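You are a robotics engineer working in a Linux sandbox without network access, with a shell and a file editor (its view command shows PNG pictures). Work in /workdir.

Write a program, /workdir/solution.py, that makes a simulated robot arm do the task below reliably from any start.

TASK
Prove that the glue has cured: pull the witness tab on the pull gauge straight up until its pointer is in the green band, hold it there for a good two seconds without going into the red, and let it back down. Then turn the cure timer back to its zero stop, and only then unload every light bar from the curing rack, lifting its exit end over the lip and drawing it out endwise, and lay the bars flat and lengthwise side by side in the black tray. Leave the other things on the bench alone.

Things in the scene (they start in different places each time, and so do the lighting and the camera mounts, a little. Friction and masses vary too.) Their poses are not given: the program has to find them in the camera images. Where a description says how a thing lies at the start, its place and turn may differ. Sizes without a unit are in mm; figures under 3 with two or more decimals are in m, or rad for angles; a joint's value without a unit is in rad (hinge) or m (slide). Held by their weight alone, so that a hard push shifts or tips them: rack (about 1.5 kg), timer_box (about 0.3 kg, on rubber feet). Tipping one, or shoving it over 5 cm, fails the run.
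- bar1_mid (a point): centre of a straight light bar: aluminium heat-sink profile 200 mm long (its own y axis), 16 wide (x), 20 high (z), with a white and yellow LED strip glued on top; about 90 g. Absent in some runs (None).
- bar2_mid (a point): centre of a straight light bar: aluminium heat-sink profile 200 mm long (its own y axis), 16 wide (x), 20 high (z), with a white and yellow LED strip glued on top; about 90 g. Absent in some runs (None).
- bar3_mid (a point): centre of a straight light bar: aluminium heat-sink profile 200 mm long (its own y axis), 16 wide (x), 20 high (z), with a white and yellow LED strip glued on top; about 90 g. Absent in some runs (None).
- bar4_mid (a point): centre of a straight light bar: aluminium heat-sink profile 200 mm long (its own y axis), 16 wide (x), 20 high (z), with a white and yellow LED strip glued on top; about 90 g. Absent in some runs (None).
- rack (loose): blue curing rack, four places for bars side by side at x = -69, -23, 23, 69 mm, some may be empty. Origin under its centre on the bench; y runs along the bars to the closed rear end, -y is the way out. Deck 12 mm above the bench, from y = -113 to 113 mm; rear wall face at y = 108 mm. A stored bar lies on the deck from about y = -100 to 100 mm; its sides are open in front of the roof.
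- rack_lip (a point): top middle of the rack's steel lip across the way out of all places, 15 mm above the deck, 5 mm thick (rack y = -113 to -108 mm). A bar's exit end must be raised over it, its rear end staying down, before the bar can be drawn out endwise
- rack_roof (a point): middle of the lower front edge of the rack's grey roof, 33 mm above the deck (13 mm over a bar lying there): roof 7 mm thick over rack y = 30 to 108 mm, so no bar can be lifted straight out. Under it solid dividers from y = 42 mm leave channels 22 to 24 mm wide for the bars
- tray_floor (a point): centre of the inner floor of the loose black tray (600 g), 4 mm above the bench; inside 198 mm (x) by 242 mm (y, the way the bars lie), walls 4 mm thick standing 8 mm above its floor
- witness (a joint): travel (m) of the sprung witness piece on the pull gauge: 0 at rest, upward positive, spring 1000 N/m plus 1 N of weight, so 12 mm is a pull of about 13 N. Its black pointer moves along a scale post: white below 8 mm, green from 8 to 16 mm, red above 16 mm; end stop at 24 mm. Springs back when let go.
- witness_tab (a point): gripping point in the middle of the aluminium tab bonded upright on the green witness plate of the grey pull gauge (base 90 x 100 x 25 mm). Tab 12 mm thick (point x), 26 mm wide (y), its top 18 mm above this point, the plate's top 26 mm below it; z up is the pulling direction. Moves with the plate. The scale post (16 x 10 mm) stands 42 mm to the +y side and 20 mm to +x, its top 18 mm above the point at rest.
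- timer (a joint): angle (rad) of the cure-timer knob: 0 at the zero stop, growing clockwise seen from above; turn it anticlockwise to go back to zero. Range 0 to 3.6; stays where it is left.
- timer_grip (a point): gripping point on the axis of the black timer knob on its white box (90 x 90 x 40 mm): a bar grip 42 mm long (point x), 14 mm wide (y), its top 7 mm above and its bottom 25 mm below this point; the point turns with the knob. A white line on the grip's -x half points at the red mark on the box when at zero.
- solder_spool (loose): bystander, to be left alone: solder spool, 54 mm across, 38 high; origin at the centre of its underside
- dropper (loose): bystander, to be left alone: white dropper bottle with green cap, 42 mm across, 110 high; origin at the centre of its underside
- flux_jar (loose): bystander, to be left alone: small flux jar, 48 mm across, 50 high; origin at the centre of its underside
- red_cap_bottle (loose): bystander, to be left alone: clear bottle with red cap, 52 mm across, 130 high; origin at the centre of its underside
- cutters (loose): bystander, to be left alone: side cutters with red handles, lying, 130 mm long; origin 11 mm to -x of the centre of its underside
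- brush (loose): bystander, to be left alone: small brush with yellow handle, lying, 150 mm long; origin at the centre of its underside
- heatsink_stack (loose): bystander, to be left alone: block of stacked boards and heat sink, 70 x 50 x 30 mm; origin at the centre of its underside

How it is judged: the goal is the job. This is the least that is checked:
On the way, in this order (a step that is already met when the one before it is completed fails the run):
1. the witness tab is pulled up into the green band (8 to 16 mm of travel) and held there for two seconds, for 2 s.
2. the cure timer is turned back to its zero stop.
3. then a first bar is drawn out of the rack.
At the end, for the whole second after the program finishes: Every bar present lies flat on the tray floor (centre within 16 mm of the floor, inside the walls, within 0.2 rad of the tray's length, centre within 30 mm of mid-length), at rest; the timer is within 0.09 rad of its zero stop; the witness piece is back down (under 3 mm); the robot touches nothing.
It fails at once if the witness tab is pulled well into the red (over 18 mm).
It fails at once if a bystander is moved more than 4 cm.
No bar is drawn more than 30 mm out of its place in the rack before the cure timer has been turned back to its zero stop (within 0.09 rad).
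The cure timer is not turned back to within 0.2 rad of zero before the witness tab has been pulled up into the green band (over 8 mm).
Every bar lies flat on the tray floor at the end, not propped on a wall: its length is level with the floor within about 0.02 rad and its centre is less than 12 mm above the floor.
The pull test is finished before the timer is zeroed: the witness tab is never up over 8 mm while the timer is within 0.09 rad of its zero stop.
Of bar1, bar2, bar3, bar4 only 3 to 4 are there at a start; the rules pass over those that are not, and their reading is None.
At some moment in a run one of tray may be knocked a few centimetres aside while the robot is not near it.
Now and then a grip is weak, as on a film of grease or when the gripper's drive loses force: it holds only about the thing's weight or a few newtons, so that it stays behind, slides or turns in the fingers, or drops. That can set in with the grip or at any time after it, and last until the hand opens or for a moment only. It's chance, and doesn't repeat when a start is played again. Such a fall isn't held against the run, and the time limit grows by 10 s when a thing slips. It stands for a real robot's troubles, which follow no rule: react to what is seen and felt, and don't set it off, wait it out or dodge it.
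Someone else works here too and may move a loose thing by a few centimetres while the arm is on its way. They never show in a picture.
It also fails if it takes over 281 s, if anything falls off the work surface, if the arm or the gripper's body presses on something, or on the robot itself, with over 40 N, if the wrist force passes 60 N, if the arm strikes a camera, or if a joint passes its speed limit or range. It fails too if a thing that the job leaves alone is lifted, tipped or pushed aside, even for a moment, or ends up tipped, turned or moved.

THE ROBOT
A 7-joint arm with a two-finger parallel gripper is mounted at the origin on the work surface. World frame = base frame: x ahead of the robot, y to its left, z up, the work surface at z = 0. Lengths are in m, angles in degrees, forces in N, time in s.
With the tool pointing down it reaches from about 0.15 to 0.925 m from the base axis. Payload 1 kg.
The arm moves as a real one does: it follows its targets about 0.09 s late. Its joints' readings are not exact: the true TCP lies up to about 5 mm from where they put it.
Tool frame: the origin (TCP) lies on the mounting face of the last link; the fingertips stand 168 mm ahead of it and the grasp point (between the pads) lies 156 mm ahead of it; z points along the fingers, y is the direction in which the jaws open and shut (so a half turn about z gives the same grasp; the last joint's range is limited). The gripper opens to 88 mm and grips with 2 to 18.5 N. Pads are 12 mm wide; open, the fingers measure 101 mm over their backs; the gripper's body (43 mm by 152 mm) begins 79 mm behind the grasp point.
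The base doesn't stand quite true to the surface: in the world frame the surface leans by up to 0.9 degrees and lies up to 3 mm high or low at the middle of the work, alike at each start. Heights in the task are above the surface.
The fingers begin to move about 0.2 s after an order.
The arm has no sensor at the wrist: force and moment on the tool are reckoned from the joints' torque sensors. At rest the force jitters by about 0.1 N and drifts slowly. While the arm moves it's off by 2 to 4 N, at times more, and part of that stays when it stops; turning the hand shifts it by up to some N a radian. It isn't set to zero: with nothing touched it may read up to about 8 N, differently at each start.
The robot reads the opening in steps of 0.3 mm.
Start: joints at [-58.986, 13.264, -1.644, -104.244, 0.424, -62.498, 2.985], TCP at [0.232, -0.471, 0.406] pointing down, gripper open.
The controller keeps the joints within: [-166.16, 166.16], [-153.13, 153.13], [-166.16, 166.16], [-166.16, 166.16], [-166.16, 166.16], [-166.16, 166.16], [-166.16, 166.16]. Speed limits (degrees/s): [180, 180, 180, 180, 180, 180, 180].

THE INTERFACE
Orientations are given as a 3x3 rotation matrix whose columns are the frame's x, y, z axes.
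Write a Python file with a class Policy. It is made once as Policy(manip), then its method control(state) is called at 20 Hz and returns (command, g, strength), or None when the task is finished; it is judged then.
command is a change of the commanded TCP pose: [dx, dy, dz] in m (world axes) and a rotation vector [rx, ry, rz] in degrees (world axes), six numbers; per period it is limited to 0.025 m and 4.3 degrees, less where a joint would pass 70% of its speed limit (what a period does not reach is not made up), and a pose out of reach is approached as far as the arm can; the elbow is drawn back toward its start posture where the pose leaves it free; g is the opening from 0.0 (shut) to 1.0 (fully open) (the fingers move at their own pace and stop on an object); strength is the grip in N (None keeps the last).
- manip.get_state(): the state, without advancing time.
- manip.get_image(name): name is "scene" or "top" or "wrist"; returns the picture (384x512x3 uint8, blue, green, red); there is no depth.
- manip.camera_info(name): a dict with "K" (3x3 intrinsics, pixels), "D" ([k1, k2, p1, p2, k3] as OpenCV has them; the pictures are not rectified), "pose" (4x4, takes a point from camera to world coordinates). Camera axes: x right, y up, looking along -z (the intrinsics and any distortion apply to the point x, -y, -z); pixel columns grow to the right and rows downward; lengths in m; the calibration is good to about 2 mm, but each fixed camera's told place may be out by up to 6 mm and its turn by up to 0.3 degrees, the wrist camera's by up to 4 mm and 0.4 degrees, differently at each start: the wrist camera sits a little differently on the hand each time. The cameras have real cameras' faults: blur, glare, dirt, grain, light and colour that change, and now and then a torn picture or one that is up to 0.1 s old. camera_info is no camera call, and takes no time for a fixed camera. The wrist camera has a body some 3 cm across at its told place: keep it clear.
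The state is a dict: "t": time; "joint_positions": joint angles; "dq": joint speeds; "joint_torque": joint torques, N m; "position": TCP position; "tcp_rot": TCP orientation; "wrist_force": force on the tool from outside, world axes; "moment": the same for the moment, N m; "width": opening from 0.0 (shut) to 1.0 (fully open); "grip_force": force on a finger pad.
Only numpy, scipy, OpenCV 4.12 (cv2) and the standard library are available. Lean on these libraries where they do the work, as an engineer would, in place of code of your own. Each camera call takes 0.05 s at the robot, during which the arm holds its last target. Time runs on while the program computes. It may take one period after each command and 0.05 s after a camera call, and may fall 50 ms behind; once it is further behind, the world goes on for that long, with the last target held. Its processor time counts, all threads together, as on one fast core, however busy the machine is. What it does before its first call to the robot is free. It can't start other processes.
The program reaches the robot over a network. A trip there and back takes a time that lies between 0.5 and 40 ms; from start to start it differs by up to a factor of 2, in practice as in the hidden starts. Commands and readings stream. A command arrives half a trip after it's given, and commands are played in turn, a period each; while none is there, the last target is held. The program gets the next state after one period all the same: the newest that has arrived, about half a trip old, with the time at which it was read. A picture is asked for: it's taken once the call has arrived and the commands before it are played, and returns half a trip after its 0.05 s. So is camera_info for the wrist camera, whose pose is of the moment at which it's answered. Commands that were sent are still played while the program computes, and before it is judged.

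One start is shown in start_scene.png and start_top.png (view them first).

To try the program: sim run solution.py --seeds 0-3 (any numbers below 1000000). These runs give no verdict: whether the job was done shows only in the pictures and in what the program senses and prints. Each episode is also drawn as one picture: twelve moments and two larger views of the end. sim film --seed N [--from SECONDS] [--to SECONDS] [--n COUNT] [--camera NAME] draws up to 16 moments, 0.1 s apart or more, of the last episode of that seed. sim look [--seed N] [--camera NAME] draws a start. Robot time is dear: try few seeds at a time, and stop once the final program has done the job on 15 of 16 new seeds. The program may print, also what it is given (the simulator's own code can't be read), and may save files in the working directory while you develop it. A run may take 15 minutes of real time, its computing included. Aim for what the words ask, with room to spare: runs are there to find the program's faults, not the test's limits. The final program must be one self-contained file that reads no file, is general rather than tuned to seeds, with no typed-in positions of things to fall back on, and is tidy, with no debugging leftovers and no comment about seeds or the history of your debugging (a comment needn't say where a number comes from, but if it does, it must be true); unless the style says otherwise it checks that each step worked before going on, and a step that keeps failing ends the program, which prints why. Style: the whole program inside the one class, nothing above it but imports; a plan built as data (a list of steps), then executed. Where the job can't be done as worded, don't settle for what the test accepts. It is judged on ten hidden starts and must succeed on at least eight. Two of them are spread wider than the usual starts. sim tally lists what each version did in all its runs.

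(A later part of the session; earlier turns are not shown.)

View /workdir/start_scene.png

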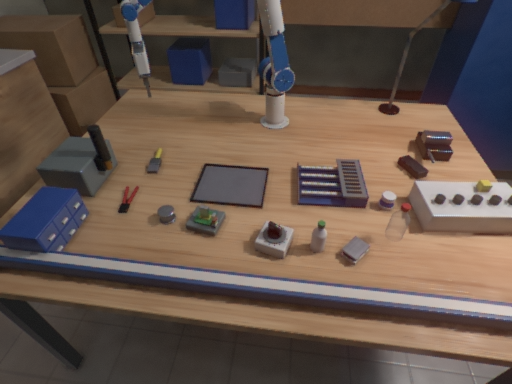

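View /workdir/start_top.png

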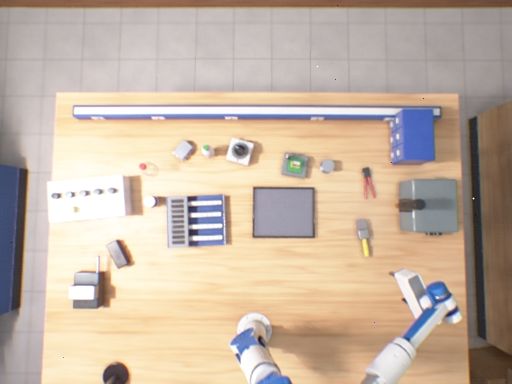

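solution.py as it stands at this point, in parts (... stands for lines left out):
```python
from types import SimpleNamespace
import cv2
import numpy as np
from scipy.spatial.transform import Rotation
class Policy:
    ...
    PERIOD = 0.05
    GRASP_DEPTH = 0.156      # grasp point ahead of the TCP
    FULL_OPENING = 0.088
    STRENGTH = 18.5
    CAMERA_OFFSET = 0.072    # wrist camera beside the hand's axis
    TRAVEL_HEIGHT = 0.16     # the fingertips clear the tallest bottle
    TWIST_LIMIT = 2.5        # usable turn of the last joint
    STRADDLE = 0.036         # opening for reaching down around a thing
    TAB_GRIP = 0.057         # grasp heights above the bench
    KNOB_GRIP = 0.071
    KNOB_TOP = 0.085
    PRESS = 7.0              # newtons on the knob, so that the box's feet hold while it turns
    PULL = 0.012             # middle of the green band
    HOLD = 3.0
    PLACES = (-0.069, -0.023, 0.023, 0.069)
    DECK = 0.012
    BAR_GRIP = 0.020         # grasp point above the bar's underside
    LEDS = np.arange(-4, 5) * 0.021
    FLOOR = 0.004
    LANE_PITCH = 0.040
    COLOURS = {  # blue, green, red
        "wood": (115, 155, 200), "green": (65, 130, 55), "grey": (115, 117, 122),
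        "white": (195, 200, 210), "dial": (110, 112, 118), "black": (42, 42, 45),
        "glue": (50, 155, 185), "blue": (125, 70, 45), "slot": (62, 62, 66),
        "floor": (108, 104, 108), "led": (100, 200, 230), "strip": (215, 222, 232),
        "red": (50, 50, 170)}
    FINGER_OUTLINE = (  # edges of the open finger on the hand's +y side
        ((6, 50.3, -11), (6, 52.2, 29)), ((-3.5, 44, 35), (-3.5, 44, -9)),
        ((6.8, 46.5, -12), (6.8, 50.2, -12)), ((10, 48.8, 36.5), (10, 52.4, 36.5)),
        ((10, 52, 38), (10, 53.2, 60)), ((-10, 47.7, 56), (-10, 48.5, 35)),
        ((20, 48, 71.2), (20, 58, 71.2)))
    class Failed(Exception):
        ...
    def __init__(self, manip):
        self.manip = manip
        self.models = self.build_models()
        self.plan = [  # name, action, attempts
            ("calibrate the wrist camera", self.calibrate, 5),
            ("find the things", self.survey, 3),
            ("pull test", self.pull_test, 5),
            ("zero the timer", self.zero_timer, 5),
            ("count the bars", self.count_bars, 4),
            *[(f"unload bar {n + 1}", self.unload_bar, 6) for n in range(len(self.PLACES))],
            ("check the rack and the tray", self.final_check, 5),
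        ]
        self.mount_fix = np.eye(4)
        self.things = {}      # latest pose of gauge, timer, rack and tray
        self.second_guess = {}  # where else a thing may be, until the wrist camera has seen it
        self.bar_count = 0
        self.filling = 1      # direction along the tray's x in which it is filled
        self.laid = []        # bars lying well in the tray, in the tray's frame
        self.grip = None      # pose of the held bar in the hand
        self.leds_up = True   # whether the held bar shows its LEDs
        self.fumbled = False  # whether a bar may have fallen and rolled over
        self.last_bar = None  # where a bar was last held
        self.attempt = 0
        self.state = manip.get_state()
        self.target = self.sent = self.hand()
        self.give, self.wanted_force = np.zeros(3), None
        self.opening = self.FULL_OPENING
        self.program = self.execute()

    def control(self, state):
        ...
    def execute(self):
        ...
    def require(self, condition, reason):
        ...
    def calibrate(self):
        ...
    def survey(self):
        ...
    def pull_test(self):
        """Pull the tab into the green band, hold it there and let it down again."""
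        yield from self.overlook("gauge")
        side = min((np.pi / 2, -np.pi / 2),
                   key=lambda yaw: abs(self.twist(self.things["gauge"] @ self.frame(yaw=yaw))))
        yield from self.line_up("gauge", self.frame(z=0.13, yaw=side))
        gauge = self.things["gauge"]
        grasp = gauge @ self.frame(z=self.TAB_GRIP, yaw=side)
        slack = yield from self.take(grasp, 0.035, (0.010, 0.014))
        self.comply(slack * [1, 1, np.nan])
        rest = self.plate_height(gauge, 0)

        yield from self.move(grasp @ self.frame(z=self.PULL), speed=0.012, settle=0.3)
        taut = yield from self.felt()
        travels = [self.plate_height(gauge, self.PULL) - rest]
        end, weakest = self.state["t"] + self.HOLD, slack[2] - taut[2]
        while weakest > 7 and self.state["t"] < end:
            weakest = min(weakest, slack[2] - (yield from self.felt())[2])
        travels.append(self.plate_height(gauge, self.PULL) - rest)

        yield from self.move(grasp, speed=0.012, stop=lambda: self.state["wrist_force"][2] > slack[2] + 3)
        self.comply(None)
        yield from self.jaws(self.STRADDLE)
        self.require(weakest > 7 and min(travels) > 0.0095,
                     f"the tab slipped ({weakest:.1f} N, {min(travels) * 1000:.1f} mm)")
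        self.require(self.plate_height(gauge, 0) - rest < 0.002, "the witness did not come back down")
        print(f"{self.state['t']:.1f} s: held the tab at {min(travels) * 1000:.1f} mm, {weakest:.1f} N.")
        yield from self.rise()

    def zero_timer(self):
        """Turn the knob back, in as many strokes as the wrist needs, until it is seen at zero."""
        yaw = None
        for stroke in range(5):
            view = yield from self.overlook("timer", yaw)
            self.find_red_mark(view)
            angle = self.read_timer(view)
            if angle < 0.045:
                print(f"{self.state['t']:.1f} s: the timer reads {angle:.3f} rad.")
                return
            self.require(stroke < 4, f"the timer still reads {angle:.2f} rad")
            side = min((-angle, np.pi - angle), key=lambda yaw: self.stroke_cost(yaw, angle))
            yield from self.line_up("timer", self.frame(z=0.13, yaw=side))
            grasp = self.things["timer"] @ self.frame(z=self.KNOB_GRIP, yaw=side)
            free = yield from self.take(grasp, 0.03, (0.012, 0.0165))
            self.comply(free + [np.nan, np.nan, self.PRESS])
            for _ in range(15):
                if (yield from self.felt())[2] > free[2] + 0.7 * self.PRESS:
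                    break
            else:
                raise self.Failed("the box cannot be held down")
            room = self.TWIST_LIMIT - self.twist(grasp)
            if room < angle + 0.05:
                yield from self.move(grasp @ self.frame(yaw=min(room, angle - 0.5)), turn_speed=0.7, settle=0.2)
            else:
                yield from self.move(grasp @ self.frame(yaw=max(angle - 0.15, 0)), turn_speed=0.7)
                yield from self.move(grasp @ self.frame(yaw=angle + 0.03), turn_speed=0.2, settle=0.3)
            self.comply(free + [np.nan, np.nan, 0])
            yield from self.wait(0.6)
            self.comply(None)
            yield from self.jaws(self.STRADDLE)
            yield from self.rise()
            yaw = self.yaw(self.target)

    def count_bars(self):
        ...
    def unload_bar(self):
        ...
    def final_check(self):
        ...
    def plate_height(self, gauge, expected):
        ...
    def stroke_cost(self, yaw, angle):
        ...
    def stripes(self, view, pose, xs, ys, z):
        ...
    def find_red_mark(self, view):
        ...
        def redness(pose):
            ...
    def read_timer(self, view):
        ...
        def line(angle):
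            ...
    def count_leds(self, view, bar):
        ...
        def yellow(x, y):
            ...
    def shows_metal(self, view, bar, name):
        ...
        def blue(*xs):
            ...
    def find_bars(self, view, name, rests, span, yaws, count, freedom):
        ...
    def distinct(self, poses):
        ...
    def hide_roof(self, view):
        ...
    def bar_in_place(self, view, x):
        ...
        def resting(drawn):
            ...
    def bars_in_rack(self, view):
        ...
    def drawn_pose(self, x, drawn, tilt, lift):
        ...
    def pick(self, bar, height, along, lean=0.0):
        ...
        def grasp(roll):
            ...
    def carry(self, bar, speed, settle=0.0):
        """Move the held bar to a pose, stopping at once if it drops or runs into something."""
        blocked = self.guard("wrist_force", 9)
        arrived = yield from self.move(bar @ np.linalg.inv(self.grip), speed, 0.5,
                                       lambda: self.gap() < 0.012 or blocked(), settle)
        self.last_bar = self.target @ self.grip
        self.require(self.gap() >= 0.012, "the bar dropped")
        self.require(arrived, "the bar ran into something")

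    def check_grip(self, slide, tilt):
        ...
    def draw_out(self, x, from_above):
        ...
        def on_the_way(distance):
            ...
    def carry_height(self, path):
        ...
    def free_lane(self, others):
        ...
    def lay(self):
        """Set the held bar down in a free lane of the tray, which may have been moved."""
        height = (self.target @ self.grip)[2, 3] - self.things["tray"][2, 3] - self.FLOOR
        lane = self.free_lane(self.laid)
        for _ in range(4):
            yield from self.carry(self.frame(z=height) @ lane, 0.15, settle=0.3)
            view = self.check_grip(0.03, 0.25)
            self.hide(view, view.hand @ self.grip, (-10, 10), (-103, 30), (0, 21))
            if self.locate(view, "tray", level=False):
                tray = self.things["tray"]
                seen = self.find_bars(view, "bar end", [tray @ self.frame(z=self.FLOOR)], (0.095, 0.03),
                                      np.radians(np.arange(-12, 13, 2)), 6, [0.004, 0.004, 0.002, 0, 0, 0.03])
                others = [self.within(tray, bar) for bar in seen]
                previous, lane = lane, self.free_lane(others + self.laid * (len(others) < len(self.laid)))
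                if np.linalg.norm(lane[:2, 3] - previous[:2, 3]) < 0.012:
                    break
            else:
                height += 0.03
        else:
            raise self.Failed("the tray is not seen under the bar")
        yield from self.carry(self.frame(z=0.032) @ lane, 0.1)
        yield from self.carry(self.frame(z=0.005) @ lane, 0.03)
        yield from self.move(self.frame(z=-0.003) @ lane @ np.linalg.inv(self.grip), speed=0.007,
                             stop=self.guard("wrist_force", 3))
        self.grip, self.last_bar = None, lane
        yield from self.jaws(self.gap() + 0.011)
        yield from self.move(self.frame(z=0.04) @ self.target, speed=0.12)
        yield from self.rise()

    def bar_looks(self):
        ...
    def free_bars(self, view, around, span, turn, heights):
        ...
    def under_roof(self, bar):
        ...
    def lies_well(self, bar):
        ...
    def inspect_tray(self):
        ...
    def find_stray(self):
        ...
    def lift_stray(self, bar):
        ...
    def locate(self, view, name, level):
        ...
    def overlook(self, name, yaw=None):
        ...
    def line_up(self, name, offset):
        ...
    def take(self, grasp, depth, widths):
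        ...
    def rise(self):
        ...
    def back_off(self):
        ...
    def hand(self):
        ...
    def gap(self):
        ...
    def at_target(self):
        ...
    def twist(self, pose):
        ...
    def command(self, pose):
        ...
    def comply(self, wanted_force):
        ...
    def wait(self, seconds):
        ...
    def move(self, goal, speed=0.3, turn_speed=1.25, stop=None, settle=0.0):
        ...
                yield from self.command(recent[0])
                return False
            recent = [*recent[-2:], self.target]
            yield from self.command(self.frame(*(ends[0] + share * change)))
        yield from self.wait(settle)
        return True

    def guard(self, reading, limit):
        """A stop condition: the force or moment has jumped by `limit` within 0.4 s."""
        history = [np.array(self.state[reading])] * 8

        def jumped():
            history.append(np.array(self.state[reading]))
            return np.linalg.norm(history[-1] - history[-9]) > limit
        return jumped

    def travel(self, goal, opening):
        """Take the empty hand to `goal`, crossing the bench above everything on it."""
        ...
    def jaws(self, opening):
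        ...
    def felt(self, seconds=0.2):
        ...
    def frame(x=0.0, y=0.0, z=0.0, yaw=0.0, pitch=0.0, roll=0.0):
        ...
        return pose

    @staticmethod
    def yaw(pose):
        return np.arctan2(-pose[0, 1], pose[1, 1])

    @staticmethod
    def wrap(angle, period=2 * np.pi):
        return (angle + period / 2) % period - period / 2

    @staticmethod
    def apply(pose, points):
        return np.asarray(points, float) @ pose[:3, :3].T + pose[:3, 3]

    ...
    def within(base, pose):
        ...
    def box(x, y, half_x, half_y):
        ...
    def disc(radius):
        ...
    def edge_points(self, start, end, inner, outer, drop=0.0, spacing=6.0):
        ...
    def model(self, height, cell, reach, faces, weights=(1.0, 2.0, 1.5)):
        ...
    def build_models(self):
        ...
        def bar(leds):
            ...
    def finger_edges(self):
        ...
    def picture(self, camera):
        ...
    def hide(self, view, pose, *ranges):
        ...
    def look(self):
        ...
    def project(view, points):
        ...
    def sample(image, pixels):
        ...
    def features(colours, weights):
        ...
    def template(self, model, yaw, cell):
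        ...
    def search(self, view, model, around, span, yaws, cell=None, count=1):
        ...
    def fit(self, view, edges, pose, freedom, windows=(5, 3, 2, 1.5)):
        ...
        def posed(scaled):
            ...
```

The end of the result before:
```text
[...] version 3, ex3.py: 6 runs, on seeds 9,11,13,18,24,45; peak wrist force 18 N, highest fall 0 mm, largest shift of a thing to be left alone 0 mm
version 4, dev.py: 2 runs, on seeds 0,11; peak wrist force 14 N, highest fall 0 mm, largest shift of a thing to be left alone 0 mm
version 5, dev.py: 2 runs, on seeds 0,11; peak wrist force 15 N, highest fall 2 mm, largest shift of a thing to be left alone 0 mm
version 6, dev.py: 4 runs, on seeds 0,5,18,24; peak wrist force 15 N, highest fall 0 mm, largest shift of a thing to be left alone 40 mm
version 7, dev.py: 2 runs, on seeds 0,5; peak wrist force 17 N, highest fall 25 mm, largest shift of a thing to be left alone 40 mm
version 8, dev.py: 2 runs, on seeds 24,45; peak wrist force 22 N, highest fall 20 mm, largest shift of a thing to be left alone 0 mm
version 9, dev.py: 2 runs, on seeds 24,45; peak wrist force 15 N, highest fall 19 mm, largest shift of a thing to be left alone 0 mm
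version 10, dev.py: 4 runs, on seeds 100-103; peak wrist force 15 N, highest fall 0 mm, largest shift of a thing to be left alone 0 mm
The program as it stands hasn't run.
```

```bash
cd /workdir && ls -t pics | head -30; cat ed.py; sim --help 2>&1 | head -30
```

```text
look_101.png
look_100.png
look_99.png
look_98.png
look_97.png
look_96.png
look_95.png
look_94.png
look_93.png
look_92.png
look_91.png
look_90.png
look_89.png
look_88.png
look_87.png
look_86.png
look_85.png
look_84.png
look_83.png
look_82.png
look_81.png
look_80.png
look_79.png
look_78.png
look_77.png
look_76.png
look_75.png
look_74.png
look_73.png
look_72.png
def edit(*pairs):
    s=open('solution.py').read()
    for a,b in pairs:
        assert s.count(a)==1,(s.count(a),a)
        s=s.replace(a,b)
    open('solution.py','w').write(s)
def between(a,b,new):
    s=open('solution.py').read(); i=s.index(a); j=s.index(b,i); open('solution.py','w').write(s[:i]+new+s[j:])
usage: sim [-h] {run,look,film,tally} ...

positional arguments:
  {run,look,film,tally}

options:
  -h, --help            show this help message and exit
```

```bash
cd /workdir && python3 - <<'E'
from ed import *
edit(
('''        self.things = {}      # latest pose of gauge, timer, rack and tray
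        self.second_guess = {}  # where else a thing may be, until the wrist camera has seen it
        self.bar_count = 0
        self.filling = 1      # direction along the tray's x in which it is filled
        self.laid = []        # bars lying well in the tray, in the tray's frame
        self.grip = None      # pose of the held bar in the hand
        self.leds_up = True   # whether the held bar shows its LEDs
        self.fumbled = False  # whether a bar may have fallen and rolled over
        self.last_bar = None  # where a bar was last held
''','''        self.things = {}        # latest pose of gauge, timer, rack and tray
        self.second_guess = {}  # where else a thing may be, until the wrist camera has seen it
        self.bar_count = 0
        self.filling = 1        # direction along the tray's x in which it is filled
        self.laid = []          # bars lying well in the tray, in the tray's frame
        self.grip = None        # pose of the held bar in the hand
        self.leds_up = True     # whether the held bar shows its LEDs
        self.fumbled = False    # whether a bar may have fallen and rolled over
        self.last_bar = None    # where a bar was last held
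'''),
('''    def wrap(angle, period=2 * np.pi):
        return (angle + period / 2) % period - period / 2''','''    def wrap(angle):
        return (angle + np.pi) % (2 * np.pi) - np.pi'''),
('rest < 0.002, "the witness','rest < 0.003, "the witness'),
('''yaw=min(room, angle - 0.5)), turn_speed''','''yaw=min(room, 0.8 * angle)), turn_speed'''),
('''    def guard(self, reading, limit):
        """A stop condition: the force or moment has jumped by `limit` within 0.4 s."""
        history = [np.array(self.state[reading])] * 8

        def jumped():
            history.append(np.array(self.state[reading]))''','''    def guard(self, limit):
        """A stop condition: the force has jumped by `limit` within 0.4 s."""
        history = [np.array(self.state["wrist_force"])] * 8

        def jumped():
            history.append(np.array(self.state["wrist_force"]))'''),
)
s=open('solution.py').read().replace('self.guard("wrist_force", ','self.guard(')
open('solution.py','w').write(s)
E
grep -n "guard(\|wrap(" solution.py; python3 mkdev.py; sim run dev.py --seeds 5; sim tally | tail -2;  sim run dev.py --seeds 103; sim tally | tail -2
```

```text
287:        return angle - self.wrap(self.yaw(knob) - self.yaw(timer) + angle)
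392:        blocked = self.guard(9)
486:                             stop=self.guard(3))
614:        arrived = yield from self.move(grasp, speed=0.025, stop=self.guard(6))
631:            yield from self.move(down, speed=0.02, stop=self.guard(4))
655:        return self.wrap(self.yaw(pose) - np.arctan2(pose[1, 3], pose[0, 3]))
696:    def guard(self, limit):
758:    def wrap(angle):
seed 5: ran (107.86 s, 5.03 s of it while the program computed)
  peaks (forces smoothed over 0.04 s; joint_speed as a share of its limit): {'wrist_N': 14.68, 'joint_speed': 0.5}; upsets: ['tray knocked at 22.8 s']
  printed:
    18.9 s: held the tab at 12.1 mm, 14.9 N.
    35.4 s: the timer reads -0.003 rad.
    106.3 s: done, 3 bars are in the tray.
    tag 26702713
seed 5 drawn, picture: /workdir/pics/film_27_5.png
1 run
version 11, dev.py: 1 runs, on seeds 5; peak wrist force 15 N, highest fall 0 mm, largest shift of a thing to be left alone 40 mm
The program as it stands hasn't run.
seed 103: ran (102.32 s, 4.54 s of it while the program computed)
  peaks (forces smoothed over 0.04 s; joint_speed as a share of its limit): {'wrist_N': 14.54, 'joint_speed': 0.5}; upsets: ['tray was moved 18 mm at 2.9 s', 'tray knocked at 35.3 s']
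  printed:
    17.5 s: held the tab at 11.3 mm, 15.8 N.
    35.2 s: the timer reads -0.011 rad.
    100.7 s: done, 3 bars are in the tray.
    tag 26914142
seed 103 drawn, picture: /workdir/pics/film_28_103.png
1 run
version 11, dev.py: 2 runs, on seeds 5,103; peak wrist force 15 N, highest fall 0 mm, largest shift of a thing to be left alone 40 mm
The program as it stands hasn't run.
```

View /workdir/pics/film_27_5.png

```bash
cd /workdir && sim film --seed 5 --n 16 --camera top
```

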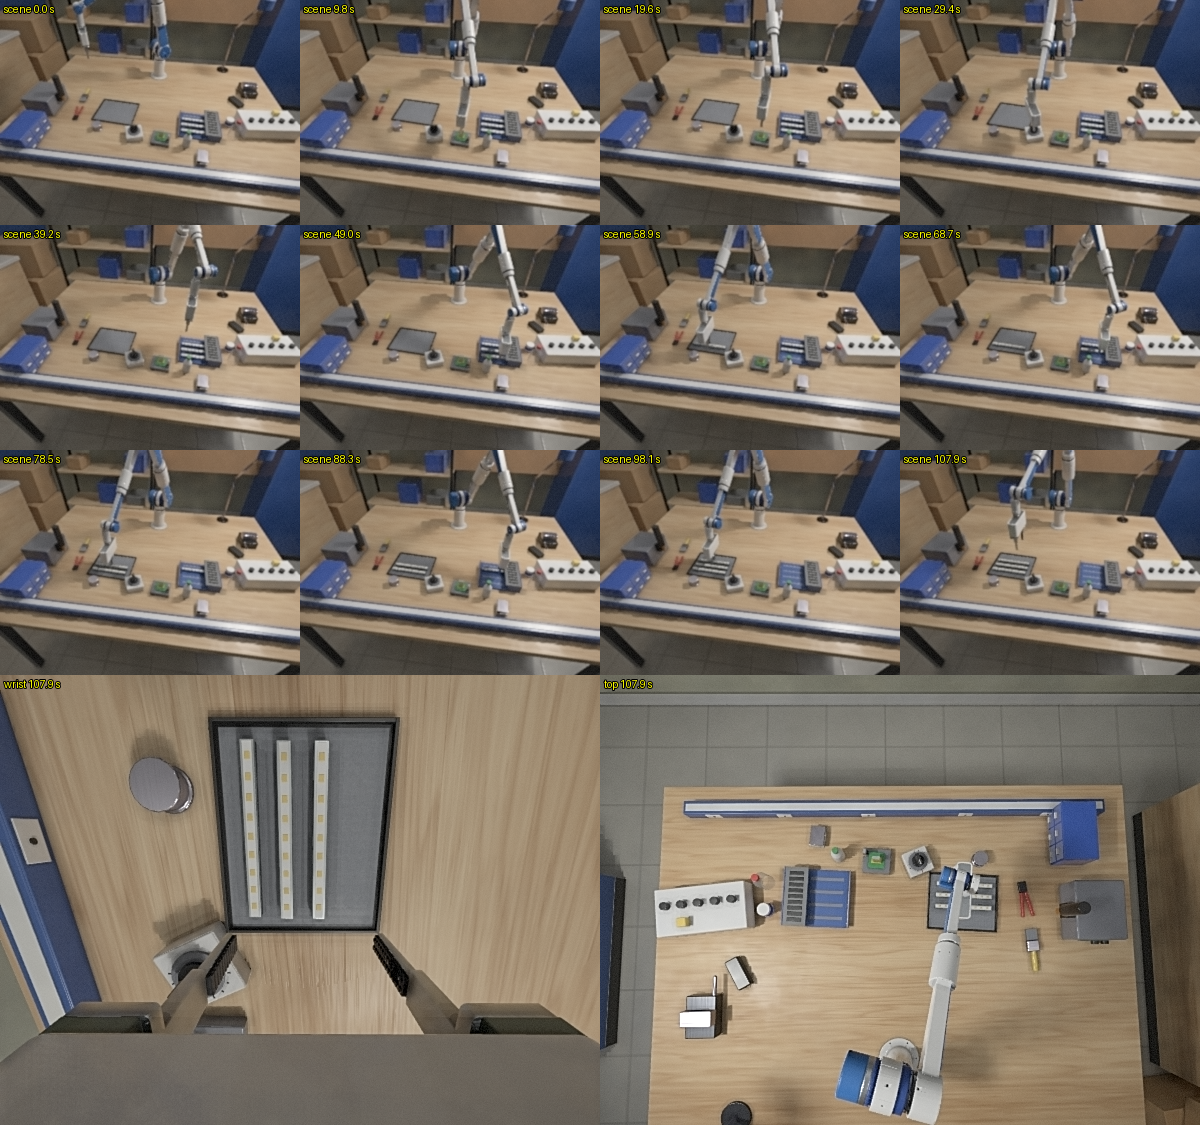

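```text
picture: /workdir/pics/part_1_5.png
```

View /workdir/pics/part_1_5.png

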